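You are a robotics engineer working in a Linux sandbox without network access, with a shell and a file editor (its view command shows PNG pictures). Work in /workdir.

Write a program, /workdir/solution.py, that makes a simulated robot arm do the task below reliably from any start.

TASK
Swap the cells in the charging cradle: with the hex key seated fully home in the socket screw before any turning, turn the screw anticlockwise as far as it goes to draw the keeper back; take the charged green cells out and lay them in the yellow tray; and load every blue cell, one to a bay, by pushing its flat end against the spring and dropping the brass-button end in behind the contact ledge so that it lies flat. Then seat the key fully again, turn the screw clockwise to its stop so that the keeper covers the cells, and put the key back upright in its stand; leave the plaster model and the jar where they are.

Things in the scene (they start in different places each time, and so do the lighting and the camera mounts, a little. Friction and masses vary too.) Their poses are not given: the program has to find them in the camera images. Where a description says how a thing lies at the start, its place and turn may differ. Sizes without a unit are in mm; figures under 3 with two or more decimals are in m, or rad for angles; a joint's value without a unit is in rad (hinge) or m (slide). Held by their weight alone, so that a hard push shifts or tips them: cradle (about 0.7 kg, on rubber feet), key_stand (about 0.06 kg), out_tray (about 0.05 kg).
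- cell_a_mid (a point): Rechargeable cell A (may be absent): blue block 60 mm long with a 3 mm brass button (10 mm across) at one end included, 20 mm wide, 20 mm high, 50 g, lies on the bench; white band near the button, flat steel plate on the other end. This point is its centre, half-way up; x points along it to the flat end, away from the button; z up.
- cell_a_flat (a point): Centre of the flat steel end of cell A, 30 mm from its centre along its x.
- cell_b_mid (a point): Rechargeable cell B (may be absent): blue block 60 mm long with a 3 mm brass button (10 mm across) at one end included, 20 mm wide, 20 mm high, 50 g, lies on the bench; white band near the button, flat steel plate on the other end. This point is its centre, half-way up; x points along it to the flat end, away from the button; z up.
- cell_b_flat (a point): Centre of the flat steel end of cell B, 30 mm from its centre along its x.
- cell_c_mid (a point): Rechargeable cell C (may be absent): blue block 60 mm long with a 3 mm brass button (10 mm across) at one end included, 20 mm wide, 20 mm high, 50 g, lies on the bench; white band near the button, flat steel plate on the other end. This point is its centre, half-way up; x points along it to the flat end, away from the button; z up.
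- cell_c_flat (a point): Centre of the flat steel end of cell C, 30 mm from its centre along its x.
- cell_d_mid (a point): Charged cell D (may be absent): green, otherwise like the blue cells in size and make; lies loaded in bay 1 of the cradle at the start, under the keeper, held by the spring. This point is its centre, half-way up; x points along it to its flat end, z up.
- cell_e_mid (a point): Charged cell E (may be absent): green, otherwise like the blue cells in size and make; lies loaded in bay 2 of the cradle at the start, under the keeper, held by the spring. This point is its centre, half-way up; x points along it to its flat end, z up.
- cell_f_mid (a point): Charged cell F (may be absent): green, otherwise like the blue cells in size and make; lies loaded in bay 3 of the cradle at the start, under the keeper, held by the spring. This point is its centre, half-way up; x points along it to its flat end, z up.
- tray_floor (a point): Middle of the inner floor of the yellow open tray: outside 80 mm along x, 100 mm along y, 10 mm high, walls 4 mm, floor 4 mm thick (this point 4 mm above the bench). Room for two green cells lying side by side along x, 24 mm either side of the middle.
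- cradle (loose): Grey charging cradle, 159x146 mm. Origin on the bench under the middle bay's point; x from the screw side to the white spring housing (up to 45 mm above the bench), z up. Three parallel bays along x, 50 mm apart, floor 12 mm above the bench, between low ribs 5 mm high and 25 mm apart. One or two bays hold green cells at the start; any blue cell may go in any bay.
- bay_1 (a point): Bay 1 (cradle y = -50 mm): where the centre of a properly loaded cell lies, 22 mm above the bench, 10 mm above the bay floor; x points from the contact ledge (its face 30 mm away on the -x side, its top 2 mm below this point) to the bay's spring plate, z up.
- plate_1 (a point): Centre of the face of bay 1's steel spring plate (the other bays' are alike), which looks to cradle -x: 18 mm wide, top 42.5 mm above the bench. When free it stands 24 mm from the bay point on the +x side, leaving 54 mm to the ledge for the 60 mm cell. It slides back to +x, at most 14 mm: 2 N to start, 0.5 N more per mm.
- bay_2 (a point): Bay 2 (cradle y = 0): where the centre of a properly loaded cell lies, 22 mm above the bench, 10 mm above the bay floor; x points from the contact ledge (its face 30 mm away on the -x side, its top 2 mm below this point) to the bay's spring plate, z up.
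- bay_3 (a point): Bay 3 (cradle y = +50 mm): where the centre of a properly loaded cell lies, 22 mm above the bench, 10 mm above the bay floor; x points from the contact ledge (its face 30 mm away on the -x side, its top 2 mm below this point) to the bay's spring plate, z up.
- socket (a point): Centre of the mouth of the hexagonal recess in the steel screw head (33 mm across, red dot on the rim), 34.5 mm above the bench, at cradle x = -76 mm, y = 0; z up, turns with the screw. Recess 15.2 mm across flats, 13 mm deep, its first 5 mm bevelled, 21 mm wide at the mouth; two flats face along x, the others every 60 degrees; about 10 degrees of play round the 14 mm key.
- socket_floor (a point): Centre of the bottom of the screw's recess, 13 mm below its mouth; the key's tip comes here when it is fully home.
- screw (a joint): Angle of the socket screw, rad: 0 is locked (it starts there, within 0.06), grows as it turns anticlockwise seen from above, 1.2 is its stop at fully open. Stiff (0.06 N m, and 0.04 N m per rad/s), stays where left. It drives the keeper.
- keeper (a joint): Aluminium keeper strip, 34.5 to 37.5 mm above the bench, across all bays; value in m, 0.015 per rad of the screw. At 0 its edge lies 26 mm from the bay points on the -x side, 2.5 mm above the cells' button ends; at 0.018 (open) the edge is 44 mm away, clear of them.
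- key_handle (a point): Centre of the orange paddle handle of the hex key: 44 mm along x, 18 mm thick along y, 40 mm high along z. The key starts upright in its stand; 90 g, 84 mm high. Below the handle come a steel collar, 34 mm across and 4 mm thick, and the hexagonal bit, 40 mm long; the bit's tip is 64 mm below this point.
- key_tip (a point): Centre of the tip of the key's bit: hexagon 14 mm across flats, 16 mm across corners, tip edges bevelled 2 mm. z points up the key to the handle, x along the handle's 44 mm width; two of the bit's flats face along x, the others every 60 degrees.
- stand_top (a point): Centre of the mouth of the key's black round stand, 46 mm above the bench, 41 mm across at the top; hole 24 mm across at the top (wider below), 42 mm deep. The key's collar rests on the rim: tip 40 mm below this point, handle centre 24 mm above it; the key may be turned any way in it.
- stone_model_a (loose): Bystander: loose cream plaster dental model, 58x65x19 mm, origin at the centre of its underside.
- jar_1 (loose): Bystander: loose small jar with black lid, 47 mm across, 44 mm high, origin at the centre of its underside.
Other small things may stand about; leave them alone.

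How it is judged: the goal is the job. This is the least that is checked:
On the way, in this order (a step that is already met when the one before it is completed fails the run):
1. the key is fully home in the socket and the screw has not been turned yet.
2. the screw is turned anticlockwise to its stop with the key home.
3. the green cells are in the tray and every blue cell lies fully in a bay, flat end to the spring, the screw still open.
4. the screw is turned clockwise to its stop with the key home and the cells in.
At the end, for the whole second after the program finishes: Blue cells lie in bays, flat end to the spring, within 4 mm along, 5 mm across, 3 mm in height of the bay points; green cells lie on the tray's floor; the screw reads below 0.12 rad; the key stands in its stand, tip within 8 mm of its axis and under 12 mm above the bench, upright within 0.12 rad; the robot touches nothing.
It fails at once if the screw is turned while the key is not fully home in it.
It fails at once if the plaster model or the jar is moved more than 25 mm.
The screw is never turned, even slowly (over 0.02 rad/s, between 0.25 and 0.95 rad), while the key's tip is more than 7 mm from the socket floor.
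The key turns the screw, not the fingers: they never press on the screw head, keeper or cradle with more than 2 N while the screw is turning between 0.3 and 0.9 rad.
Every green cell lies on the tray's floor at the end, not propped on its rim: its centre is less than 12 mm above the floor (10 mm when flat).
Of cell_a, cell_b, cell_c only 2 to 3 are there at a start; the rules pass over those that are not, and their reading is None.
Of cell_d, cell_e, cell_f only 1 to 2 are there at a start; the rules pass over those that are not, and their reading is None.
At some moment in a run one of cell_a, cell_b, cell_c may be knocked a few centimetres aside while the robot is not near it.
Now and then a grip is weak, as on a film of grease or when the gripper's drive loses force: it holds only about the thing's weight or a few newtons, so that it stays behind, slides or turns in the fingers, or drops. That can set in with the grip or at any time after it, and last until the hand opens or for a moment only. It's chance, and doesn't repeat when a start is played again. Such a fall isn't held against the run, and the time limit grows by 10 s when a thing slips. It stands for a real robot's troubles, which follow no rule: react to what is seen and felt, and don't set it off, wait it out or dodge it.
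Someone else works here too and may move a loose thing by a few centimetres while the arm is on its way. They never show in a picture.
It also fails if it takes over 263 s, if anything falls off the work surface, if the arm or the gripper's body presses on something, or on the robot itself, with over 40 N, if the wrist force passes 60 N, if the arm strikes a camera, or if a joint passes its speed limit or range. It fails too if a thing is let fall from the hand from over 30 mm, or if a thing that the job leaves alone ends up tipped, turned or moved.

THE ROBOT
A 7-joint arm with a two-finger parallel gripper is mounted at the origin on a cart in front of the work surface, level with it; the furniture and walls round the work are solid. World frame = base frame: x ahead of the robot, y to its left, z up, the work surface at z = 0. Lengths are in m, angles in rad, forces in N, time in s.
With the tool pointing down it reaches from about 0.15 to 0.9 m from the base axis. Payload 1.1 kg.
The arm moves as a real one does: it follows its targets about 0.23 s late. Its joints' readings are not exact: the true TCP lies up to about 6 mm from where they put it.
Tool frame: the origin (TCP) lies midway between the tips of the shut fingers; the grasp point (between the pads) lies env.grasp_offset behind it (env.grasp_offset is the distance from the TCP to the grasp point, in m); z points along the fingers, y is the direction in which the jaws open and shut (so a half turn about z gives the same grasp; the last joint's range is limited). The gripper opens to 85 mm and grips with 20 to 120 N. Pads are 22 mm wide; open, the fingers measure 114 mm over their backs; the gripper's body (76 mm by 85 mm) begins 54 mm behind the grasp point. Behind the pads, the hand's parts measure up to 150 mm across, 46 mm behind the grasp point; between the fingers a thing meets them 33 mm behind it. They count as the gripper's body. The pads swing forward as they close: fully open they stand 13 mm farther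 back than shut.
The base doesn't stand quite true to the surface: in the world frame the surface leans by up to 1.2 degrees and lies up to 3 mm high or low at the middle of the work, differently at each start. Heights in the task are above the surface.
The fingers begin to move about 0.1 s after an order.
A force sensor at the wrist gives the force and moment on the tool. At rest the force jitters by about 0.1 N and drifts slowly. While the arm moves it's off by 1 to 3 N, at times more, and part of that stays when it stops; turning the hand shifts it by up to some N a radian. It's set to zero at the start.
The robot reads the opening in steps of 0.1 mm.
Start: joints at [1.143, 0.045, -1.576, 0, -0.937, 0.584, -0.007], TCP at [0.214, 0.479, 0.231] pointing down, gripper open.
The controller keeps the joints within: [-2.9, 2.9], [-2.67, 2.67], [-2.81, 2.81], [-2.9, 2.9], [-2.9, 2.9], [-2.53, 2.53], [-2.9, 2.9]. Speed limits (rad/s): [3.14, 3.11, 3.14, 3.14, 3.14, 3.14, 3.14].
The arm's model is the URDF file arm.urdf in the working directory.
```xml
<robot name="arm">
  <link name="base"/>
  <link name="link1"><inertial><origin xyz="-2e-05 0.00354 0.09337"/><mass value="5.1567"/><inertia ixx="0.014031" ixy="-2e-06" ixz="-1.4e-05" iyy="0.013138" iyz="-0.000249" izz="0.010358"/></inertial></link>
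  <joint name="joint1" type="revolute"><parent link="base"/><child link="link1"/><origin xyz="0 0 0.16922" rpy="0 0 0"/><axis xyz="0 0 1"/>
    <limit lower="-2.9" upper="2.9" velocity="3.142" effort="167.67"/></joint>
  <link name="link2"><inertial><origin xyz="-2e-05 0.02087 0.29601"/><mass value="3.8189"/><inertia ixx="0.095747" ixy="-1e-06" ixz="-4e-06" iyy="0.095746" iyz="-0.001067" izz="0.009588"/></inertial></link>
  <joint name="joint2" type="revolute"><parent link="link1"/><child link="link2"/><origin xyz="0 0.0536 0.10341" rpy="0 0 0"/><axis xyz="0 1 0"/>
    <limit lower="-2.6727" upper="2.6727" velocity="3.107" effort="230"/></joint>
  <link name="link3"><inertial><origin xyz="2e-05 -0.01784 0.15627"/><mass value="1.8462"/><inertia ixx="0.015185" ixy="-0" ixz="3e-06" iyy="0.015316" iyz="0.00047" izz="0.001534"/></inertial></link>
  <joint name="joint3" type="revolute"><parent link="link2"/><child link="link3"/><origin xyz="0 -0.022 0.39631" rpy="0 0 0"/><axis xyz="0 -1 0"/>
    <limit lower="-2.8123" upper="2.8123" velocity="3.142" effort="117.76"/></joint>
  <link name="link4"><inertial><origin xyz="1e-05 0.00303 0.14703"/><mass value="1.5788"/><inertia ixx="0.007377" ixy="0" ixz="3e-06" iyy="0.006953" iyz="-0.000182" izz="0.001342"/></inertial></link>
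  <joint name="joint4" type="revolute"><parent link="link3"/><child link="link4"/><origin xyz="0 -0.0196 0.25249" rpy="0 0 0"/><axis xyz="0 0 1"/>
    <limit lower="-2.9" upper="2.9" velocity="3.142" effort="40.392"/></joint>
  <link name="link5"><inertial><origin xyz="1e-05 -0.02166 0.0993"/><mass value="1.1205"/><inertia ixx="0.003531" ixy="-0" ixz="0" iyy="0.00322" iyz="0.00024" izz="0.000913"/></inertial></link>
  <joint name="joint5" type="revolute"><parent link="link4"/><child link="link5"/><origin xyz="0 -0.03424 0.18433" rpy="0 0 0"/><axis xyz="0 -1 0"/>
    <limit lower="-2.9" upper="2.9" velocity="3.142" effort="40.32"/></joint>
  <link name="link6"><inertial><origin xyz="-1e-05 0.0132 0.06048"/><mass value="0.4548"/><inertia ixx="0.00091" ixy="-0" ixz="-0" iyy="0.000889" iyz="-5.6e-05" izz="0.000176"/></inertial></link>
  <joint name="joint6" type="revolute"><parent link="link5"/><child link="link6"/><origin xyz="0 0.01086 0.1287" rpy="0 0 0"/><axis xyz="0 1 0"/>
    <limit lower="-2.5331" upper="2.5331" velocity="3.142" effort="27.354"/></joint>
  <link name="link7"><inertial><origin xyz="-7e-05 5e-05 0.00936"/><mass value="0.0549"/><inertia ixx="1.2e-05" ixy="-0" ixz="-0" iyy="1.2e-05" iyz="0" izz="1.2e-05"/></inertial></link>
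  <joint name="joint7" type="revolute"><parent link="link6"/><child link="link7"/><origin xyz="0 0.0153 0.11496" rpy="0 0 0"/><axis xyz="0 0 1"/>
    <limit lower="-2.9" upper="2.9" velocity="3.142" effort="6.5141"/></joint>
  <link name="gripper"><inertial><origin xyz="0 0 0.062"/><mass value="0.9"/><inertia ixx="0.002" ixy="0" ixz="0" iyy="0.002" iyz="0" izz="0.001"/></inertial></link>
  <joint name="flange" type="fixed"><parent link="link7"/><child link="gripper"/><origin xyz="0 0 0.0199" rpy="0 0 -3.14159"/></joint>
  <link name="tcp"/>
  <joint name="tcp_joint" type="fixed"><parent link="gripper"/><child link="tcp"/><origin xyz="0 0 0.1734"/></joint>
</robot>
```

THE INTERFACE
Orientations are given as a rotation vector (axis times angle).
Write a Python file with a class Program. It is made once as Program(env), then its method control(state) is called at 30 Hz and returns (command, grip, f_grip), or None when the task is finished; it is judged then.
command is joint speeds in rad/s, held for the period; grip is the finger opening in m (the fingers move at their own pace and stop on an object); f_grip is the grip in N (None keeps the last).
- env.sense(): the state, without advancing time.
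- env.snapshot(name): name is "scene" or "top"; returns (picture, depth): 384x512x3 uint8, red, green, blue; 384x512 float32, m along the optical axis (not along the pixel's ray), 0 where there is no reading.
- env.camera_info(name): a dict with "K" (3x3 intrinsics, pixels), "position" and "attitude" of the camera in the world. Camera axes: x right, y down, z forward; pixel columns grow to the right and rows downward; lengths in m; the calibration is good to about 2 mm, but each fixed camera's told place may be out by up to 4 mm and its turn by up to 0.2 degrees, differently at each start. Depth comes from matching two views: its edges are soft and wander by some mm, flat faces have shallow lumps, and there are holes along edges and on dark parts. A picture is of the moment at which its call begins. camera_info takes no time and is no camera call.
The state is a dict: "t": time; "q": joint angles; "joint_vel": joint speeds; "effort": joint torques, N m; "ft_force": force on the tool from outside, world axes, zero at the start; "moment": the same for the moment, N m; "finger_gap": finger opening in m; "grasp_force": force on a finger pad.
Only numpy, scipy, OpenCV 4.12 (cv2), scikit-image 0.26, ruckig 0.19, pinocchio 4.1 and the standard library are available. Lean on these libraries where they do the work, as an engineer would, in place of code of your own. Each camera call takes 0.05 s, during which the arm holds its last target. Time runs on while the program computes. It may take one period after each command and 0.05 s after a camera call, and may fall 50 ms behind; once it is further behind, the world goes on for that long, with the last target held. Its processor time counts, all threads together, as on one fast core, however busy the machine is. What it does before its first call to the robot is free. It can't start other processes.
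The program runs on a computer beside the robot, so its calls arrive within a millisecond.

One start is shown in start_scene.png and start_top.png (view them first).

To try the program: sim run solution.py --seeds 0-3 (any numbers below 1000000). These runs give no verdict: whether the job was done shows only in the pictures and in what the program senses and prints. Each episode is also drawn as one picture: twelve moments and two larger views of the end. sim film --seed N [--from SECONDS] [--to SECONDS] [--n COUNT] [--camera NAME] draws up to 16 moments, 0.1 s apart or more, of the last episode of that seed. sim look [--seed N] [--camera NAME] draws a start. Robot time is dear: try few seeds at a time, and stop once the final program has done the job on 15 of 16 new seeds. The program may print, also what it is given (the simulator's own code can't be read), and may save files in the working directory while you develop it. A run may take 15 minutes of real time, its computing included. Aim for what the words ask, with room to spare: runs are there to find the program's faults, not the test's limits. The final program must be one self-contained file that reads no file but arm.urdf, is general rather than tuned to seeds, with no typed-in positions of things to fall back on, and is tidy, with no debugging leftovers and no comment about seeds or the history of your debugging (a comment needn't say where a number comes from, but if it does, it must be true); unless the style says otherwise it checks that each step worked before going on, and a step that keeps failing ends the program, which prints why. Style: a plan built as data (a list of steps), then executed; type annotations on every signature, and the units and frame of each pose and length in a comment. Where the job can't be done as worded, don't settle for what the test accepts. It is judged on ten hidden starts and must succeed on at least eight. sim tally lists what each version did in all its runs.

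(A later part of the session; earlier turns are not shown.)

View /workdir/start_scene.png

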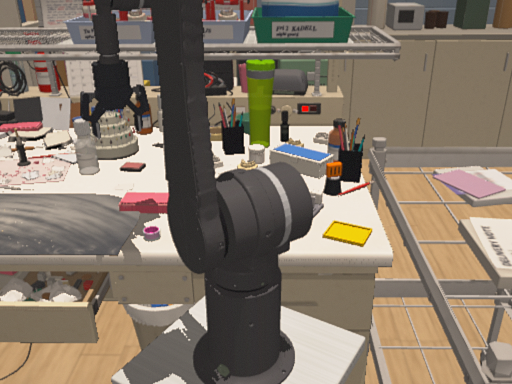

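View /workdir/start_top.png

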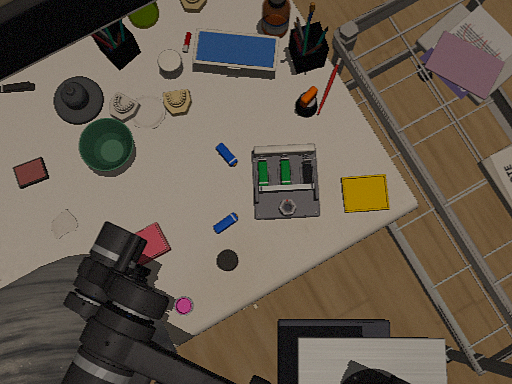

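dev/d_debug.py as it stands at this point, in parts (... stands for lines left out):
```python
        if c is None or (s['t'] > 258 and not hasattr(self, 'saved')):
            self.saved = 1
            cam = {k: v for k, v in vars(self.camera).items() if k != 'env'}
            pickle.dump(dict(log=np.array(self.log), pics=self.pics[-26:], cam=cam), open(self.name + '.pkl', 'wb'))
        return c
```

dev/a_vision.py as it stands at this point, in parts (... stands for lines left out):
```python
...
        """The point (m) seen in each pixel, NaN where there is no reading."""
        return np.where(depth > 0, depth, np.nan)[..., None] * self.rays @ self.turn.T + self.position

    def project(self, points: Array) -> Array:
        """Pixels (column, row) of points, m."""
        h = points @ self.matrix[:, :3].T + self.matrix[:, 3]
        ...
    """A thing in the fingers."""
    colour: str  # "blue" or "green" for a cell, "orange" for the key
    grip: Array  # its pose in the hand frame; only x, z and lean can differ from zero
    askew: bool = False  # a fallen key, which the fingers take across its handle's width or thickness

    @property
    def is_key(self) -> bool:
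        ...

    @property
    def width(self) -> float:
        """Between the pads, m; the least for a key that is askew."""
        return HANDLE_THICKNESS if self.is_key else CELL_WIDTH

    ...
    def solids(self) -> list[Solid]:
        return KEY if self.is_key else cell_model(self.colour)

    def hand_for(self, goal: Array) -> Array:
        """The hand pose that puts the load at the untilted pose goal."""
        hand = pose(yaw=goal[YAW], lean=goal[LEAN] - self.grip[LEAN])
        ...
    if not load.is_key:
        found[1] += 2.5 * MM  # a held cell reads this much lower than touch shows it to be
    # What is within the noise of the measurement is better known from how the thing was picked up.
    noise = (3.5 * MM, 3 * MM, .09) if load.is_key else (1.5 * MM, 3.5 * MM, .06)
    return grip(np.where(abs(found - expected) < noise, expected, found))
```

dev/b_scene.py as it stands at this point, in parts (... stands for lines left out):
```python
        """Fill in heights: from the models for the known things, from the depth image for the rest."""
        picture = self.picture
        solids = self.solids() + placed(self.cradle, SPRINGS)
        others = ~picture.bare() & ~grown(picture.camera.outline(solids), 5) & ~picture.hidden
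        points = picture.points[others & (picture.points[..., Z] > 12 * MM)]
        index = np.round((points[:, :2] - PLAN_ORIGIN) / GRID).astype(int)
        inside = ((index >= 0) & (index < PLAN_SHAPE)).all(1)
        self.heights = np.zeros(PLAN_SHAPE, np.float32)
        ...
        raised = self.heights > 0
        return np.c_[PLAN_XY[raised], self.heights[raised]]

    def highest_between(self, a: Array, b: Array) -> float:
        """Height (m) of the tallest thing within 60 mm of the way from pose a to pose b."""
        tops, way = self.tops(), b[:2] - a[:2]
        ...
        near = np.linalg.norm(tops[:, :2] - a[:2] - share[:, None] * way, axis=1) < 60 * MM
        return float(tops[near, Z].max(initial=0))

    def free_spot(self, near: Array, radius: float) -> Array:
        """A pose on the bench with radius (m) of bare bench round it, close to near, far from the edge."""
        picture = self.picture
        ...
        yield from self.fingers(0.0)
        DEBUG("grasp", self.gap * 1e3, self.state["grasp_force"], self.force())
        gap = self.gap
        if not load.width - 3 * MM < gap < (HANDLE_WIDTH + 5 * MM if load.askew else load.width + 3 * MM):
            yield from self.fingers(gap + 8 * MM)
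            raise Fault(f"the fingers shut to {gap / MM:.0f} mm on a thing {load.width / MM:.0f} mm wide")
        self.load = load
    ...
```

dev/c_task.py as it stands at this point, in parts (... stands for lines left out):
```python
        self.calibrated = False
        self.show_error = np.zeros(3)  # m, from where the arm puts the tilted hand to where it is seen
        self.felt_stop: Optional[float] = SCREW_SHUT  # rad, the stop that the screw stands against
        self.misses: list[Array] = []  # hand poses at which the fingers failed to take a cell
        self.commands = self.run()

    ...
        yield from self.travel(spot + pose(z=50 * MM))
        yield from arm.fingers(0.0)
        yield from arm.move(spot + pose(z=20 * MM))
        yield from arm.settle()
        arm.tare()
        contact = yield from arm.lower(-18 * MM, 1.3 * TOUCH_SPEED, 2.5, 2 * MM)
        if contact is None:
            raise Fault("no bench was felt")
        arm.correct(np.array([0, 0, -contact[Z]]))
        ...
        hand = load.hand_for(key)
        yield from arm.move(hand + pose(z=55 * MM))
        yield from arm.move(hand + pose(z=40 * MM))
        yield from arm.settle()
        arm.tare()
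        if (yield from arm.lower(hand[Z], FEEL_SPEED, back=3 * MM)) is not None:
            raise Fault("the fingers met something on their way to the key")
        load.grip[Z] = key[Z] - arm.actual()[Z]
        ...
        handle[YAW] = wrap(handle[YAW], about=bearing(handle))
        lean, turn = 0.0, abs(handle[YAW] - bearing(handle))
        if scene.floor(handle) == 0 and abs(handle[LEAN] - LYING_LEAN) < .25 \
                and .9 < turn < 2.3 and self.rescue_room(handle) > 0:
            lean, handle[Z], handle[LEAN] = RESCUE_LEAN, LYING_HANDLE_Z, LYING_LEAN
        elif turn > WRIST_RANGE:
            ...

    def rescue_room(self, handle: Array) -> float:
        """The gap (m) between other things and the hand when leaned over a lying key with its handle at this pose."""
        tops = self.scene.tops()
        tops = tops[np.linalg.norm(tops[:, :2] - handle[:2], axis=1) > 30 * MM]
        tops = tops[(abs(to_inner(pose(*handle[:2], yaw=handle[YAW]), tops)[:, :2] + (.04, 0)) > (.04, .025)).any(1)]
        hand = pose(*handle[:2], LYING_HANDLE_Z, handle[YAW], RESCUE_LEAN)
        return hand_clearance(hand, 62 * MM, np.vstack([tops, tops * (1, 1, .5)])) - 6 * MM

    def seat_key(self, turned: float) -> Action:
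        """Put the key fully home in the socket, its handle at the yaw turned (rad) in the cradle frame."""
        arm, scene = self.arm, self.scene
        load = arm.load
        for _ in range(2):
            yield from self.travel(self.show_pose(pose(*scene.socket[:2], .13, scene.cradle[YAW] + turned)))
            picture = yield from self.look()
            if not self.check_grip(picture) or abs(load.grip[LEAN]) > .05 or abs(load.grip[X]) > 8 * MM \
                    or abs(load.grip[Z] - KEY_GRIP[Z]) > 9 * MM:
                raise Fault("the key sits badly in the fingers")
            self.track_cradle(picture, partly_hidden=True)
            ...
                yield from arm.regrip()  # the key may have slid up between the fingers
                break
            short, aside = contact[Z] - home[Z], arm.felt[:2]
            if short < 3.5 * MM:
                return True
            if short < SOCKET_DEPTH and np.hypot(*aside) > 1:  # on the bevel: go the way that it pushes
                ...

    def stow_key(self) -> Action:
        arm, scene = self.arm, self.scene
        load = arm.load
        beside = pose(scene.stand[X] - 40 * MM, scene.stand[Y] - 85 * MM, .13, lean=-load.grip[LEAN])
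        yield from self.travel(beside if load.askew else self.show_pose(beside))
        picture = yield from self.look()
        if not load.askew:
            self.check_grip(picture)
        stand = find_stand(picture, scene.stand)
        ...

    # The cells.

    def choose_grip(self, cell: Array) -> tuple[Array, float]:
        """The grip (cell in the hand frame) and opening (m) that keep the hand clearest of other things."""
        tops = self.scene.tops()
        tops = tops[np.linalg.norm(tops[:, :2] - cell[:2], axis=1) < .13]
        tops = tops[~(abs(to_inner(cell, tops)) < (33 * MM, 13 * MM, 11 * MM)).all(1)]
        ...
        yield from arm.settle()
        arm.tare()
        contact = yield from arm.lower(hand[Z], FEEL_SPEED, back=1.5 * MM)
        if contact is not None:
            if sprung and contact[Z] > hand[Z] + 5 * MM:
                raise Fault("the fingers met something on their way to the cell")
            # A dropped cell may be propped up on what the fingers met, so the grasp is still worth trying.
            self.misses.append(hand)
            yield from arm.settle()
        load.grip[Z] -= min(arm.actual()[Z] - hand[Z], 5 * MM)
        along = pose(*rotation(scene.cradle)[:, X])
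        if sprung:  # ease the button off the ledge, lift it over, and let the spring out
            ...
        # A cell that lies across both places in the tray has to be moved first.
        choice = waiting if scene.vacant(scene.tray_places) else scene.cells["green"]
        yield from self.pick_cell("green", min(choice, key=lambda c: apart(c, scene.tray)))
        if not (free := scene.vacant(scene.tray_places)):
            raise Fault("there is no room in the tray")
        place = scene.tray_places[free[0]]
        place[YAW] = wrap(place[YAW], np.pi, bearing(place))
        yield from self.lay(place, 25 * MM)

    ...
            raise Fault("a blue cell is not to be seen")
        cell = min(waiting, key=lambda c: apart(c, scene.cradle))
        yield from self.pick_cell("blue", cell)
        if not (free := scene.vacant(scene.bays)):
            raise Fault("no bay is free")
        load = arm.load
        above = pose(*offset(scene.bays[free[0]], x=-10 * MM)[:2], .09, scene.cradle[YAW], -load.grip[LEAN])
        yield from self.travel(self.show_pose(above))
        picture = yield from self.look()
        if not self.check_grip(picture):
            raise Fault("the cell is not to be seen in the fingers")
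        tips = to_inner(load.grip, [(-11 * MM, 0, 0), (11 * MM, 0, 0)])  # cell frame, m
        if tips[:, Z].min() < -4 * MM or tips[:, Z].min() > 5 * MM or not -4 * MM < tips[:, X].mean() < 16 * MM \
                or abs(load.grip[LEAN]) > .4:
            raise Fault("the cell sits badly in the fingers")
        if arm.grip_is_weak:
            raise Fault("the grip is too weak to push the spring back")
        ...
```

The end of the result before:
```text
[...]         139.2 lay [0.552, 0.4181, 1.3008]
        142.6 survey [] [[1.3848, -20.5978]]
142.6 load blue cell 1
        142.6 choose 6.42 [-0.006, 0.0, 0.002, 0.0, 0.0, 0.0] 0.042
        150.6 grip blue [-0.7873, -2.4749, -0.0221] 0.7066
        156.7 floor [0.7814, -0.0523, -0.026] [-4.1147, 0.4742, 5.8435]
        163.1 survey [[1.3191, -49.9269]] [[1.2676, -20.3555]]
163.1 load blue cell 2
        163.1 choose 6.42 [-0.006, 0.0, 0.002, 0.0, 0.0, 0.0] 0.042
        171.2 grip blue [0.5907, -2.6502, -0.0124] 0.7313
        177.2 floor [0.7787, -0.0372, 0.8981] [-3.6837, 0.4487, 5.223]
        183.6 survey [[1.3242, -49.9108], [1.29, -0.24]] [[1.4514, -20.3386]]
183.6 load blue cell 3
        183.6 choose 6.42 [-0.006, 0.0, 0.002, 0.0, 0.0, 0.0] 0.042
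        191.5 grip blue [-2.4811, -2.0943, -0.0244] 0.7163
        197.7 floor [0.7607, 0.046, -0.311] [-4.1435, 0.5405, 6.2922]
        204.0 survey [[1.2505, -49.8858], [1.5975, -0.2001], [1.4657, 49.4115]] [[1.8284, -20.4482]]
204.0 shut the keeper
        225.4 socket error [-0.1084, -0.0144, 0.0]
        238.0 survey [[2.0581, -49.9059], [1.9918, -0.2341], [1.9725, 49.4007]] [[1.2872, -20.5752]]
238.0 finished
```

```bash
cd /workdir && sed -n '/^14.1 open/,/^93.2/p' dev/runs/*7532.txt | grep -vE "green|blue" | cut -c1-150; echo; grep -E " blue \[|^[0-9]|grasp" dev/runs/*7241.txt | grep -v grip | cut -c1-150; sim film --seed 13 --from 154 --to 178.5 --n 12 --camera top
```

```text
14.1 open the keeper
        17.4 key [0.654, 0.2664, 0.006, 0.2682, 0.0, 0.0] 0.961
        21.6 grasp 16.936 59.4141 [-1.6044, 1.0201, 4.5302]
        25.2 grip orange [1.5897, -2.7456, -0.0447] 0.8973
        25.2 cradle [-0.0429, -0.0246] 0.0001 0.008 0.7749
        29.4 peck [-0.0211, 0.1236, 10.4954] [-2.7758, 0.5151, 5.7746]
        31.2 peck [-1.242, 0.5758, 3.7867] [-1.7991, -1.419, 7.7302]
        32.0 peck [-1.1874, 0.593, 3.7441] [-2.5997, -1.8096, 10.2004]
        32.7 peck [-1.5366, 0.4821, 3.7994] [0.8852, 0.2868, 5.1784]
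        35.9 grip orange [1.5204, -2.8544, -0.0296] 0.8949
        35.9 cradle [-0.2899, -0.352] 0.0022 0.0104 0.7746
        39.9 peck [0.1607, 0.1677, 11.7148] [-2.0991, 0.3854, 5.2377]
        41.4 peck [-1.0562, 0.375, 9.6797] [-1.7123, -0.2444, 5.8975]
        42.7 peck [-1.336, 0.4535, 9.518] [-1.0554, -0.7868, 5.5302]
        44.1 peck [-1.2609, 0.4835, 9.6824] [-1.5778, -1.1079, 6.3348]
        45.9 peck [-2.4929, -0.5796, 3.7713] [-1.0005, -0.4057, 9.4811]
        46.6 peck [-2.4566, -0.5727, 3.7119] [-1.5302, -0.383, 12.9385]
48.2   the key does not go home
        50.5 grip orange [0.8542, -1.8508, -0.0316] 0.8557
        50.5 stand [0.6539, 0.2654] 0.8013 0.8636
        50.5 stand moved [-0.3047, -0.1833]
        56.2 stow [0.5477, 0.2696, 1.5709]
        59.5 cradle [-2.4792, -1.4242] 0.01 0.0189 0.8181
        59.5 key [0.6554, 0.265, 0.006, 0.0071, 0.0, 0.0] 0.9708
        59.5 stand [0.6542, 0.2655] 0.7638 0.9656
        59.5 survey [[2.1328, -49.9095]] []
59.5 open the keeper
        62.4 key [0.6557, 0.2648, 0.006, 0.0048, 0.0, 0.0] 0.967
        66.5 grasp 16.936 59.3147 [-1.2842, 0.4311, 3.8911]
        70.2 grip orange [-0.0943, -1.2958, -0.0239] 0.8904
        70.2 cradle [0.0466, -0.2024] -0.0016 0.042 0.7726
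        75.2 peck [-0.1337, 0.323, 2.1105] [-2.5851, -0.8118, 8.4059]
        79.4 stop 0.0054 0.0815 0.109 [1.0316, -2.9252, 2.2574]
        80.6 socket error [-1.7432, -0.0873, 0.0]
        81.7 out [-0.0645, 0.0693, 0.3685]
        84.0 grip orange [-0.6045, 0.2906, -0.0285] 0.8431
        84.0 stand [0.654, 0.2655] 0.8012 0.8664
        84.0 stand moved [-0.2622, 0.0453]
        89.9 stow [0.5784, 0.2027, -0.181]
        93.2 cradle [0.2407, -0.1404] -0.002 1.2056 0.8133
        93.2 key [0.656, 0.2648, 0.006, 0.0078, 0.0, 0.0] 0.9693
        93.2 stand [0.6542, 0.2654] 0.7679 0.9668
        93.2 survey [[1.3826, -49.8434]] []

        1.6 blue [0.3368, 0.356, 0.01, 1.0893, 0.0, 0.0] 0.9451 0.9199 0.6579
        1.6 blue [0.5064, 0.4589, 0.01, 2.0178, 0.0, 0.0] 0.9523 0.8998 0.6653
        1.6 blue [0.5582, 0.3722, 0.01, 4.9479, 0.0, 0.0] 0.9693 0.8712 0.5992
1.6 match the arm to the camera
        12.5 blue [0.3367, 0.356, 0.01, 1.0915, 0.0, 0.0] 0.9447 0.9199 0.6738
        12.5 blue [0.5064, 0.4586, 0.01, 2.0163, 0.0, 0.0] 0.9498 0.9004 0.6658
        12.5 blue [0.5582, 0.3722, 0.01, 4.9503, 0.0, 0.0] 0.9692 0.8783 0.5928
12.5 open the keeper
        19.4 grasp 16.936 59.199 [-0.0289, 0.5438, 1.3862]
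        45.8 blue [0.3366, 0.3559, 0.01, 1.0948, 0.0, 0.0] 0.9466 0.9199 0.6559
        45.8 blue [0.5062, 0.4587, 0.01, 2.027, 0.0, 0.0] 0.9504 0.8901 0.6653
        45.8 blue [0.5581, 0.3722, 0.01, 4.9534, 0.0, 0.0] 0.9707 0.8783 0.6018
45.8 lay green cell 1 in the tray
        50.6 grasp 18.542 50.5512 [-4.3459, 0.59, 12.4243]
53.6   the load slipped out of the fingers
        55.8 blue [0.3367, 0.3558, 0.01, 1.096, 0.0, 0.0] 0.943 0.9199 0.6385
        55.8 blue [0.5166, 0.4992, 0.01, 2.0425, 0.0, 0.0] 0.9411 0.9177 0.6472
        55.8 blue [0.5582, 0.3722, 0.01, 4.9512, 0.0, 0.0] 0.9703 0.8747 0.5944
55.8 lay green cell 1 in the tray
        61.5 grasp 18.834 50.6187 [-5.4159, -0.448, 13.7323]
        71.0 blue [0.3367, 0.3559, 0.01, 1.0931, 0.0, 0.0] 0.9446 0.9199 0.655
        71.0 blue [0.5168, 0.4993, 0.01, 2.0421, 0.0, 0.0] 0.9433 0.9147 0.6179
        71.0 blue [0.5582, 0.3722, 0.01, 4.9499, 0.0, 0.0] 0.9697 0.8819 0.5961
71.0 lay green cell 2 in the tray
        75.9 grasp 18.396 51.733 [-6.1365, 3.0991, 14.5166]
        84.7 blue [0.3367, 0.3559, 0.01, 1.0936, 0.0, 0.0] 0.9475 0.9199 0.6469
        84.7 blue [0.5168, 0.4993, 0.01, 2.0389, 0.0, 0.0] 0.942 0.9188 0.6508
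        84.7 blue [0.5582, 0.3722, 0.01, 4.9485, 0.0, 0.0] 0.9691 0.8783 0.6055
84.7 load blue cell 1
        89.8 grasp 18.396 52.7083 [-2.1091, -1.7239, 10.6816]
93.8   the load slipped out of the fingers
        96.7 blue [0.3368, 0.356, 0.01, 1.0911, 0.0, 0.0] 0.9471 0.9199 0.6649
        96.7 blue [0.5022, 0.1468, 0.022, 5.7369, 0.0, 0.0] 0.751 0.9296 0.4775
        96.7 blue [0.5166, 0.4994, 0.01, 2.0453, 0.0, 0.0] 0.9445 0.9229 0.6485
96.7 load blue cell 1
        101.5 grasp 21.17 48.3867 [-0.4226, -4.8552, 6.4411]
104.7   the cell sits badly in the fingers
        112.2 blue [0.3367, 0.3558, 0.01, 1.0968, 0.0, 0.0] 0.9431 0.9199 0.6337
        112.2 blue [0.511, 0.05, 0.01, 0.0064, 0.0, 0.0] 0.8727 0.9531 0.9214
        112.2 blue [0.5166, 0.4992, 0.01, 2.0372, 0.0, 0.0] 0.9419 0.9179 0.6399
112.2 load blue cell 1
        116.8 grasp 18.396 53.1017 [-2.9263, -0.0357, 15.2683]
        132.9 blue [0.3366, 0.3557, 0.01, 1.0957, 0.0, 0.0] 0.9418 0.9199 0.639
        132.9 blue [0.5202, 0.1318, 0.022, -0.1042, 0.0, 0.0] 0.8444 0.9181 0.8382
        132.9 blue [0.5167, 0.4993, 0.01, 2.0445, 0.0, 0.0] 0.9444 0.9199 0.6479
132.9 load blue cell 2
        137.4 grasp 18.396 53.0668 [-1.63, -2.9201, 16.9553]
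        153.6 blue [0.5167, 0.4993, 0.01, 2.041, 0.0, 0.0] 0.9428 0.9213 0.6345
        153.6 blue [0.5233, 0.1309, 0.022, -0.1067, 0.0, 0.0] 0.8592 0.9494 0.6861
        153.6 blue [0.5285, 0.1803, 0.022, -0.0976, 0.0, 0.0] 0.8502 0.9399 0.8362
153.6 load blue cell 3
        158.2 grasp 0.0 0.0 [1.1067, 3.4102, -3.2599]
158.5   the fingers shut to 0 mm on a thing 20 mm wide
        161.3 blue [0.5236, 0.1308, 0.022, -0.1041, 0.0, 0.0] 0.8649 0.9494 0.6489
        161.3 blue [0.5168, 0.4993, 0.01, 2.0413, 0.0, 0.0] 0.9373 0.9194 0.6438
        161.3 blue [0.5284, 0.1802, 0.022, -0.092, 0.0, 0.0] 0.8474 0.9381 0.821
161.3 load blue cell 3
        167.2 grasp 0.0 0.0 [0.0806, 0.0514, 0.3071]
167.5   the fingers shut to 0 mm on a thing 20 mm wide
        170.3 blue [0.5236, 0.1309, 0.022, -0.1071, 0.0, 0.0] 0.8614 0.95 0.6502
        170.3 blue [0.5167, 0.4993, 0.01, 2.0421, 0.0, 0.0] 0.9434 0.921 0.6379
        170.3 blue [0.5283, 0.1802, 0.022, -0.0907, 0.0, 0.0] 0.8475 0.9399 0.8129
170.3 load blue cell 3
173.2   the hand bumped into something
        175.9 blue [0.5231, 0.131, 0.022, -0.1042, 0.0, 0.0] 0.853 0.9481 0.6874
        175.9 blue [0.5167, 0.4993, 0.01, 2.0409, 0.0, 0.0] 0.9437 0.921 0.6327
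        175.9 blue [0.5286, 0.1802, 0.022, -0.0969, 0.0, 0.0] 0.8538 0.9381 0.8963
175.9 load blue cell 3
picture: /workdir/pics/part_2_13.png
```

View /workdir/pics/part_2_13.png

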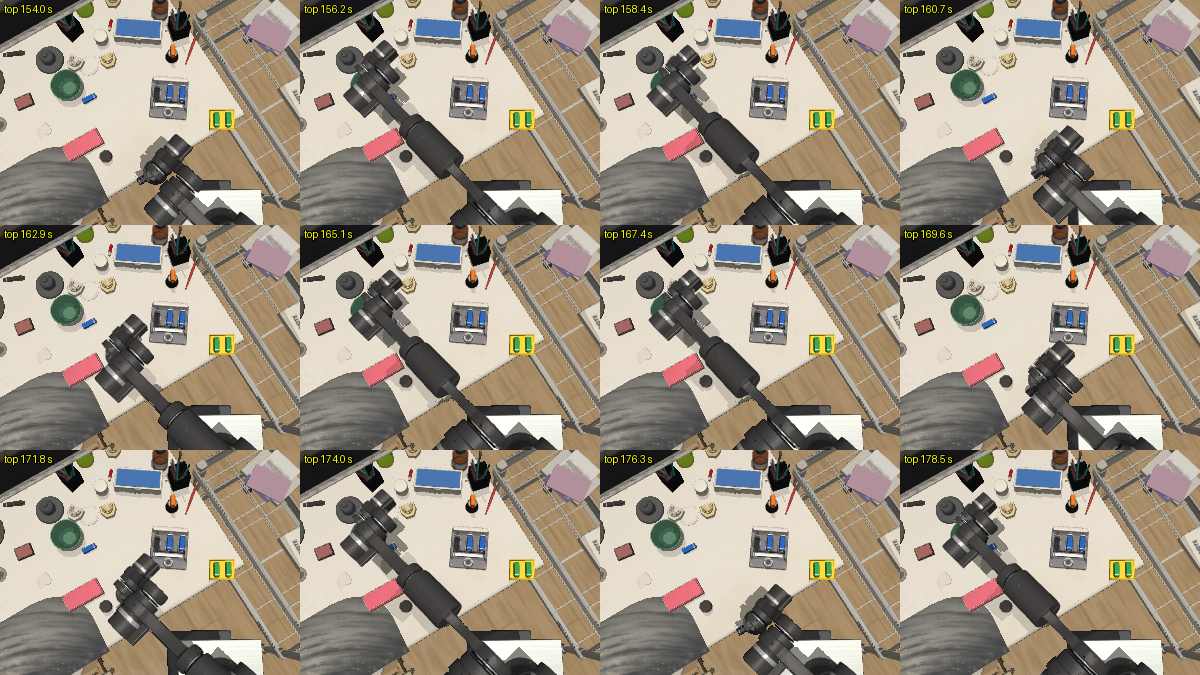

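```bash
cd /workdir && ls -la dev/runs dev/p_*.pkl | head -20; cat dev/t6.py | head -30; sim look --seed 13 --camera scene
```

```text
-rw-r--r-- 1 agent agent 16517403 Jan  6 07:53 dev/p_1799222009792.pkl
-rw-r--r-- 1 agent agent 16517403 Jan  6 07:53 dev/p_1799222010300.pkl
-rw-r--r-- 1 agent agent 16517403 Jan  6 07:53 dev/p_1799222010553.pkl
-rw-r--r-- 1 agent agent 16517403 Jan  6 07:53 dev/p_1799222010910.pkl
-rw-r--r-- 1 agent agent 16517403 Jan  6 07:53 dev/p_1799222028590.pkl
-rw-r--r-- 1 agent agent 16517403 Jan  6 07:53 dev/p_1799222029917.pkl
-rw-r--r-- 1 agent agent 16517403 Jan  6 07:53 dev/p_1799222030151.pkl
-rw-r--r-- 1 agent agent 16517403 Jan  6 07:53 dev/p_1799222032714.pkl

dev/runs:
total 123744
drwxr-xr-x 2 agent agent     4096 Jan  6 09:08 .
drwxr-xr-x 5 agent agent     4096 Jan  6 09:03 ..
-rw-r--r-- 1 agent agent 59554484 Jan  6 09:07 1799226225314.pkl
-rw-r--r-- 1 agent agent     9437 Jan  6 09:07 1799226225314.txt
-rw-r--r-- 1 agent agent    12351 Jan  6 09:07 1799226227241.txt
-rw-r--r-- 1 agent agent 67108864 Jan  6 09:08 1799226227532.pkl
-rw-r--r-- 1 agent agent    12258 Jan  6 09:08 1799226227532.txt
exec(open('dev/lib.py').read())
import time
DEBUG=lambda *a:0
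class Env:
    def __init__(s,info,fr): s.i=info;s.f=fr;s.n=0
    def camera_info(s,n): return s.i
    def snapshot(s,n): s.n+=1; return s.f[s.n%len(s.f)]
P=[]
for f in sorted(glob.glob('dev/p_*.pkl')):
    d=pickle.load(open(f,'rb'));cam=Camera(Env(d['top_info'],d['top']));P.append(cam.picture([]))
DEBUG=lambda *a:print('   ',a) if a[0]=='stand' and by==3 and z0==44 else 0
ims=[]
for by,z0,w in ((3,44,0),):
    E=[]
    for pic in P:
        k=find_upright_key(pic,.006);s=find_stand(pic,k,k);s=k*np.nan if s is None else s;ims+=[overlay(pic,placed(k,KEY[1:])+placed(s if s[0]==s[0] else k,STAND),k[:3]+(0,0,.04),470,11)] if (by,z0)==(3,44) else [];sc=fit_level(pic,KEY[2:],[k],'orange',.05)[1];E.append([*(k-s)[:2]*1e3,sc])
    print(by,z0,w,np.nanmean(E,0),np.nanstd(E,0),np.round(E,1)[:,:2].T)
for pic in P:
    t=time.time();cr,sc,s=fit_cradle(pic,search_cradle(pic,np.linspace(-.3,.3,5)),[0,.6,1.2]);print(cr[:4],sc,s,time.time()-t,[to_inner(cr,c[:3])[:2]*1e3 for c in find_cells(pic,'green',lambda p:.012)])
for p in load(-1)['pics']:
    if p['t']>45 and abs(p['hand'][TILT])<.01:
        pic=p['pic'];print(fit_cradle(pic,search_cradle(pic,np.array([-.2,-.15])),[1.0,1.2]))
sheet(ims,4)

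from skimage.registration import phase_cross_correlation as pc
for pic in P[:4]:
    print([[pc(*[cv2.Laplacian(cv2.GaussianBlur(pic.rgb[v:v+60,u:u+60,c],(0,0),.8),-1)*np.outer(np.hanning(60),np.hanning(60)) for c in (1,k)],upsample_factor=50,normalization=None)[0] for k in (0,2)] for u,v in ((50,70),(250,170),(400,200))])
picture: /workdir/pics/look_3.png
```

```bash
cd /workdir && cat > dev/t9.py <<'E'
exec(open('dev/lib.py').read())
DEBUG=lambda *a:0
f=glob.glob('dev/*/*225314.pkl')[0]
ims=[]
for f in [f,glob.glob('dev/*/*104448.pkl')[0]]:
    d=pickle.load(open(f,'rb')); cam=Camera.__new__(Camera); vars(cam).update(d['cam'])
    p=d['pics'][-1];pic=Picture(cam,p['rgb'].astype('f4'),p['points'].astype('f8'),p['hidden'])
    S=Scene(pic,p['cradle'],0);S.map_heights()
    col=lambda z:cv2.applyColorMap((np.nan_to_num(z,nan=-1)/.25*255).clip(0,255).astype('u1'),cv2.COLORMAP_JET)*(~np.isnan(z))[...,None].astype('u1')
    rgb=(pic.rgb[...,::-1]*200).clip(0,255).astype('u1');rgb[pic.hidden]//=np.uint8([1,2,1])
    H=col(S.heights)[::-1,::-1][:384,40:552].copy()
    for x in np.arange(.2,.9,.1):
        for y in np.arange(-.2,.7,.1):
            cv2.circle(H,(int(649-(y+.5)/.002-40),int(399-(x-.1)/.002)),1,(255,255,255),-1)
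    ims+=[rgb,col(pic.points[...,2]),H]
    print(cam.position)
sheet(ims,3)
E
python dev/t9.py
```

View /workdir/pics/a.png

View /workdir/pics/look_3.png

```text
[0.2245 0.2721 1.3527]
[0.217  0.2514 1.3786]
```

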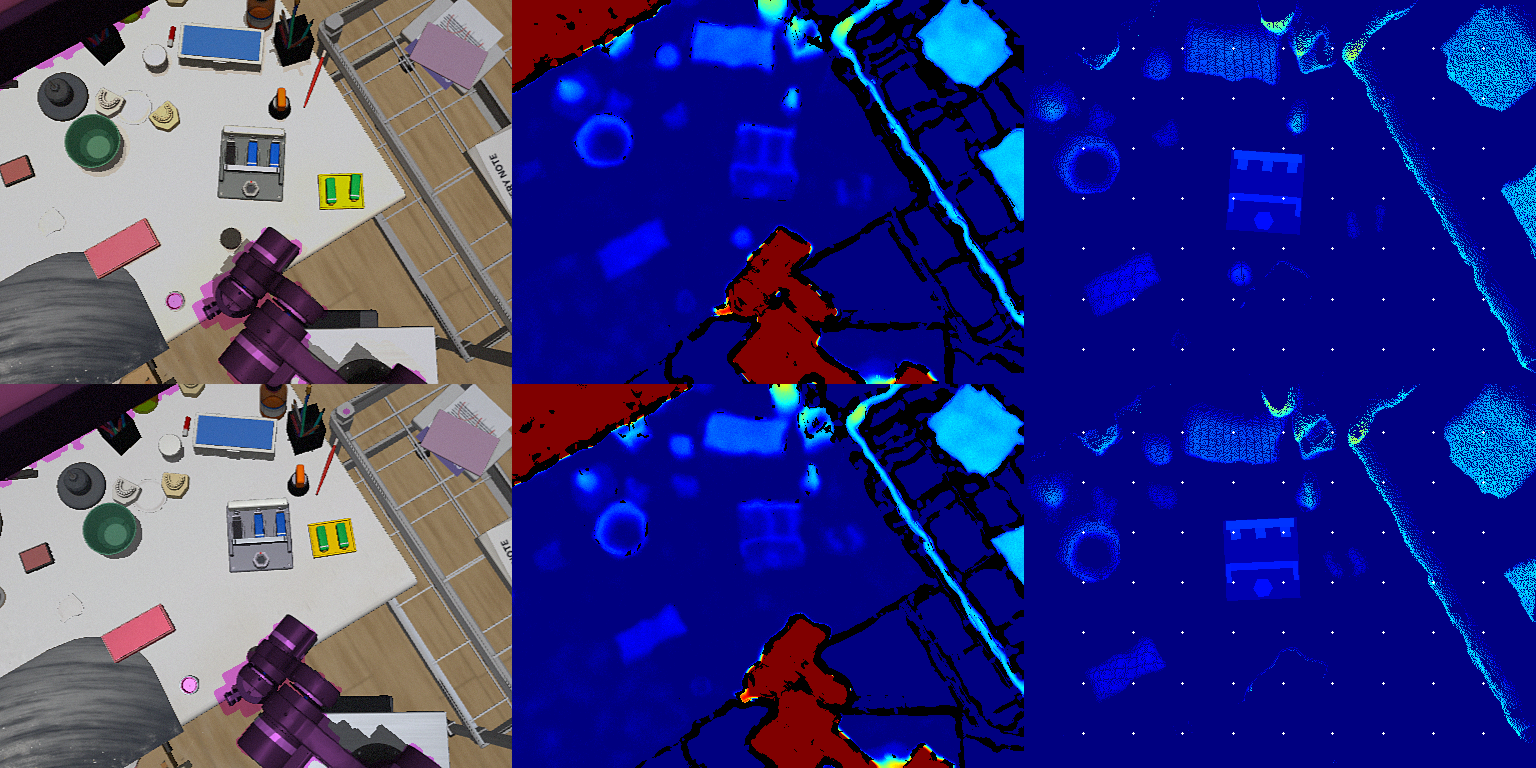

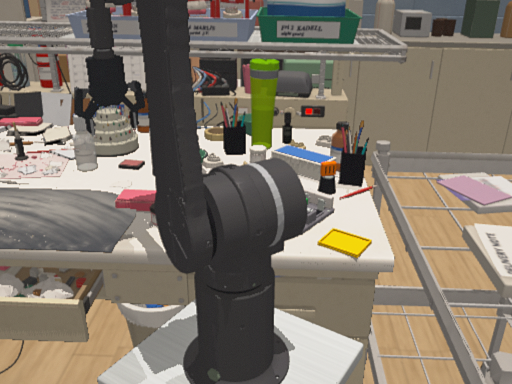

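```bash
cd /workdir && python - <<'E'
exec(open('dev/ed.py').read())
edit('dev/d_debug.py',[("pics=self.pics[-26:],","pics=self.pics[-20:],")])
edit('dev/a_vision.py',[
("(3.5 * MM, 3 * MM, .09) if load.is_key","(3.5 * MM, 0, .09) if load.is_key"),
("    askew: bool = False  # a fallen key, which the fingers take across its handle's width or thickness\n",
 "    crosswise: bool = False  # a cell held end to end, or a fallen key; its x axis is then taken across it\n"),
(('''        """Between the pads, m; the least''','''    @property
    def force'''),'''        """Between the pads, m; crosswise it is the most, for the key may lie any way round."""
        if self.crosswise:
            return HANDLE_WIDTH if self.is_key else CELL_LENGTH
        return HANDLE_THICKNESS if self.is_key else CELL_WIDTH

'''),
])
edit('dev/b_scene.py',[
(("        others = ~picture.bare()","        index = np.round"),'''        others = ~picture.bare() & ~grown(picture.camera.outline(solids), 5) & ~grown(picture.hidden, 3)
        seen = cv2.dilate(np.where(others, np.nan_to_num(picture.points[..., Z]), 0).astype(np.float32), disc(5))
        others &= seen > 12 * MM
        # The depth image blurs a thin rim down to about half its height.
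        points = picture.camera.points_at(others, np.minimum(2 * seen, seen + 45 * MM)[others])
'''),
(("    def highest_between","    def free_spot"),'''    def obstacles(self, near: Array) -> Array:
        """Points (m) on the tops and inside the things that are within the hand's span of the pose near."""
        tops = self.tops()
        tops = tops[np.linalg.norm(tops[:, :2] - near[:2], axis=1) < .2]
        points = np.vstack([tops - (0, 0, down) for down in (0, .03, .06, .09)])
        return points[points[:, Z] > 0]

    def highest_between(self, a: Array, b: Array) -> float:
        """Height (m) of the tallest thing within 60 mm of the way from pose a to pose b."""
        tops, way = self.tops(), b[:2] - a[:2]
        share = np.clip((tops[:, :2] - a[:2]) @ way / (way @ way + 1e-9), 0, 1)
        near = np.linalg.norm(tops[:, :2] - a[:2] - share[:, None] * way, axis=1) < 60 * MM
        return float(tops[near, Z].max(initial=0))

'''),
("""        if not load.width - 3 * MM < gap < (HANDLE_WIDTH + 5 * MM if load.askew else load.width + 3 * MM):
""","""        least = HANDLE_THICKNESS if load.is_key else load.width
        if not least - 3 * MM < gap < load.width + (5 if load.crosswise else 3) * MM:
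"""),
])
edit('dev/a_vision.py',[('''    def project(self''','''    def points_at(self, pixels: Array, z: Array) -> Array:
        """The points (m) at heights z (m) on the rays of the pixels in a mask."""
        rays = self.rays[pixels] @ self.turn.T
        return self.position + rays * ((z - self.position[Z]) / rays[:, Z])[:, None]

    def project(self''')])
s=open('dev/c_task.py').read().replace('askew','crosswise');open('dev/c_task.py','w').write(s)
edit('dev/c_task.py',[
("short < 3.5 * MM:","short < 3.8 * MM:"),
(("        tops = self.scene.tops()\n        tops = tops[np.linalg.norm(tops[:, :2] - handle","    def seat_key"),'''        points = self.scene.obstacles(handle)
        x, y, _ = to_inner(pose(*handle[:2], yaw=handle[YAW]), points).T
        others = points[(x < -70 * MM) | (x > 30 * MM) | (abs(y) > 30 * MM)]
        return hand_clearance(pose(*handle[:2], LYING_HANDLE_Z, handle[YAW], RESCUE_LEAN), 62 * MM, others)

'''),
("self.rescue_room(handle) > 0:","self.rescue_room(handle) > 3 * MM:"),
(("    def choose_grip","        if contact is not None:\n            if sprung"),'''    def choose_grip(self, colour: str, cell: Array, obstacles: Array) -> tuple[Load, Array, float]:
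        """The handiest grip that keeps clear of the points obstacles (m): the load, hand pose and opening (m)."""
        options = []  # cost in mm of clearance, TCP pose relative to the cell's centre, opening in m, crosswise
        for along, lean, opening in product((6, 0, 12, -8, -16, 20), (0, -.3, .3, -.6, .6), (42, 34, 28)):
            cost = .05 * abs(along - 6) + 4 * abs(lean) - .01 * opening + (0 if 0 <= along <= 12 else 1.5)
            rise = FINGERTIP_RISE - CELL_WIDTH / 2 + 11 * MM * min(abs(lean), .3)
            options.append((cost + max(16 - opening / 2, 0), pose(along * MM, 0, rise, lean=lean), opening * MM, False))
        for lean in (0, -.3, .3, -.6, .6):  # wide open, the fingertips stand back from the TCP
            options.append((3 + 2 * abs(lean), pose(z=11 * MM * abs(lean) - CELL_WIDTH / 2, lean=lean), 74 * MM, True))
        enough, best, best_merit = 6 * MM, None, -np.inf
        for cost, tcp, opening, crosswise in sorted(options, key=lambda option: option[0]):
            if enough / MM - cost <= best_merit:
                break
            load = Load(colour, pose(*to_inner(tcp, (0, 0, 0)), lean=-tcp[LEAN]), crosswise)
            # Where the wrist's range falls a little short, the shutting fingers turn the cell the rest.
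            yaw = self.arm.reachable_yaw(offset(cell, yaw=crosswise * np.pi / 2), np.pi if crosswise else 2 * np.pi)
            hand = load.hand_for(pose(*cell[:3], yaw))
            misses = sum(apart(hand, m) < 8 * MM and abs(m - hand)[YAW:].max() < .1 for m in self.misses)
            merit = min(hand_clearance(hand, opening, obstacles), enough) / MM - cost - 20 * misses
            if merit > best_merit:
                best, best_merit = (load, hand, opening), merit
        DEBUG("choose", best_merit, best[0].grip, best[2])
        return best

    def pick_cell(self, colour: str, cell: Array) -> Action:
        arm, scene = self.arm, self.scene
        obstacles = scene.obstacles(cell)
        obstacles = obstacles[~(abs(to_inner(cell, obstacles)) < (33 * MM, 13 * MM, 11 * MM)).all(1)]
        load, hand, arm.opening = self.choose_grip(colour, cell, obstacles)
        in_cradle, sprung = scene.floor(cell) == BAY_FLOOR, scene.is_loaded(cell)
        # Feel the way down from the height at which the hand is well clear of everything.
        above = hand + pose(z=CRADLE_TOP + 6 * MM - hand[Z] if in_cradle else 22 * MM)
        while hand_clearance(above, arm.opening, obstacles) < 5 * MM:
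            above[Z] += 5 * MM
        self.misses.append(hand)  # until the cell is in the fingers
        yield from self.travel(above)
        yield from arm.settle()
        arm.tare()
        contact = yield from arm.lower(hand[Z], FEEL_SPEED, back=1.5 * MM)
'''),
("""            self.misses.append(hand)
            yield from arm.settle()
""","""            yield from arm.settle()
        else:
            self.misses.pop()
"""),
("        self.misses.append(hand)  # until the cell is in the fingers\n","        self.misses.append(hand)  # unless the hand gets all the way down\n"),
("hand poses at which the fingers failed to take a cell","hand poses for taking a cell that something stood in the way of"),
("""        if not (free := scene.vacant(scene.bays)):
            raise Fault("no bay is free")
        load = arm.load
""","""        load = arm.load
        if not load.suits_bay():
            raise Fault("the cell was hemmed in and has to be taken afresh")
        if not (free := scene.vacant(scene.bays)):
            raise Fault("no bay is free")
"""),
(("        tips = to_inner(load.grip","            raise Fault(\"the cell sits badly"),"        if not load.suits_bay():\n"),
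("""        place[YAW] = wrap(place[YAW], np.pi, bearing(place))""","""        place[YAW] = wrap(place[YAW] + self.arm.load.crosswise * np.pi / 2, np.pi, bearing(place))"""),
("""        if not (free := scene.vacant(scene.tray_places)):
""","""        if self.arm.load.crosswise:
            raise Fault("the cell was hemmed in and has to be taken afresh")
        if not (free := scene.vacant(scene.tray_places)):
"""),
(" + self.arm.load.crosswise * np.pi / 2, np.pi",", np.pi"),
])
edit('dev/a_vision.py',[('''    def hand_for(self''','''    def suits_bay(self) -> bool:
        """Whether the fingers, as they hold a cell, will stay clear of a bay's ribs, keeper and spring plate."""
        x, _, z = to_inner(self.grip, [(-11 * MM, 0, 0), (11 * MM, 0, 0)]).T / MM  # fingertip's corners
        return not self.crosswise and -4 < z.min() < 5 and -4 < x.mean() < 16 and abs(self.grip[LEAN]) < .4

    def hand_for(self''')])
E
cat > dev/t9.py <<'E'
exec(open('dev/lib.py').read())
import time
D0=DEBUG;DEBUG=lambda *a:0
ims=[]
for f in [glob.glob('dev/*/*225314.pkl')[0],glob.glob('dev/*/*104448.pkl')[0]]:
    d=pickle.load(open(f,'rb')); cam=Camera.__new__(Camera); vars(cam).update(d['cam'])
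    p=d['pics'][-1];pic=Picture(cam,p['rgb'].astype('f4'),p['points'].astype('f8'),p['hidden'])
    P=Program.__new__(Program);P.scene=S=Scene(pic,p['cradle'],0);P.counts={'blue':0,'green':0};P.misses=[];P.arm=Arm.__new__(Arm);P.survey(pic)
    col=lambda z:cv2.applyColorMap((np.nan_to_num(z,nan=-1)/.25*255).clip(0,255).astype('u1'),cv2.COLORMAP_JET)*(~np.isnan(z))[...,None].astype('u1')
    H=col(S.heights)[::-1,::-1][:384,40:552].copy()
    for x in np.arange(.2,.9,.1):
        for y in np.arange(-.2,.7,.1):
            cv2.circle(H,(int(649-(y+.5)/.002-40),int(399-(x-.1)/.002)),1,(255,255,255),-1)
    ims+=[cv2.resize(H,None,fx=1.5,fy=1.5,interpolation=0)]
    for c in ([.5167,.4993,.01,2.04],[.5167,.4993,.01,-.5],[.5167,.4993,.01,1.05],[.54,.50,.01,0],[.55,.49,.01,.7],[.5064,.459,.01,2.0],[.53,.44,.01,3],[.4497,.4709,.01,.5],[.34,.3,.01,.5],[.603,.36,.01,0]):
        c=pose(*c);DEBUG=D0;t=time.time();P.choose_grip('blue',c,S.obstacles(c));print('      ',c[:4],round(time.time()-t,2));DEBUG=lambda *a:0
sheet(ims,2)
E
python dev/t9.py
```

View /workdir/pics/a.png

```text
     choose -1.0877 [ 0.0149  0.     -0.006   0.      0.3     0.    ] 0.042
       [0.5167 0.4993 0.01   2.04  ] 0.04
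     choose 2.4 [0.002  0.     0.0064 0.     0.3    0.    ] 0.074
       [ 0.5167  0.4993  0.01   -0.5   ] 0.03
     choose 5.22 [-0.0061  0.      0.0005  0.      0.3     0.    ] 0.042
       [0.5167 0.4993 0.01   1.05  ] 0.01
     choose -5.7088 [0.002  0.     0.0064 0.     0.3    0.    ] 0.074
       [0.54 0.5  0.01 0.  ] 0.04
     choose 2.62 [ 0.0149  0.     -0.006   0.      0.3     0.    ] 0.042
       [0.55 0.49 0.01 0.7 ] 0.02
     choose 5.22 [-0.0061  0.      0.0005  0.      0.3     0.    ] 0.042
       [0.5064 0.459  0.01   2.    ] 0.01
     choose 4.02 [-0.0042  0.     -0.0045  0.     -0.6     0.    ] 0.042
       [0.53 0.44 0.01 3.  ] 0.01
     choose 6.42 [-0.006  0.     0.002  0.    -0.     0.   ] 0.042
       [0.4497 0.4709 0.01   0.5   ] 0.0
     choose -2.3626 [-0.0019  0.      0.0028  0.     -0.6     0.    ] 0.074
       [0.34 0.3  0.01 0.5 ] 0.03
     choose 3.94 [-0.0057  0.      0.0023  0.      0.6     0.    ] 0.034
       [0.603 0.36  0.01  0.   ] 0.02
     choose 1.42 [ 0.0125  0.     -0.0101  0.      0.6     0.    ] 0.042
       [0.5167 0.4993 0.01   2.04  ] 0.03
     choose 2.4 [0.002  0.     0.0064 0.     0.3    0.    ] 0.074
       [ 0.5167  0.4993  0.01   -0.5   ] 0.03
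     choose 5.22 [-0.0061  0.      0.0005  0.      0.3     0.    ] 0.042
       [0.5167 0.4993 0.01   1.05  ] 0.01
     choose 1.7692 [0.0019 0.     0.0028 0.     0.6    0.    ] 0.074
       [0.54 0.5  0.01 0.  ] 0.03
     choose 2.54 [ 0.0149  0.     -0.006   0.      0.3     0.    ] 0.034
       [0.55 0.49 0.01 0.7 ] 0.03
     choose 5.22 [-0.0061  0.      0.0005  0.      0.3     0.    ] 0.042
       [0.5064 0.459  0.01   2.    ] 0.01
     choose 3.72 [-0.0092  0.     -0.0078  0.     -0.6     0.    ] 0.042
       [0.53 0.44 0.01 3.  ] 0.02
     choose 6.42 [-0.006  0.     0.002  0.    -0.     0.   ] 0.042
       [0.4497 0.4709 0.01   0.5   ] 0.0
     choose 6.42 [-0.006  0.     0.002  0.    -0.     0.   ] 0.042
       [0.34 0.3  0.01 0.5 ] 0.0
     choose 5.34 [-0.006  0.     0.002  0.    -0.     0.   ] 0.034
       [0.603 0.36  0.01  0.   ] 0.01
```

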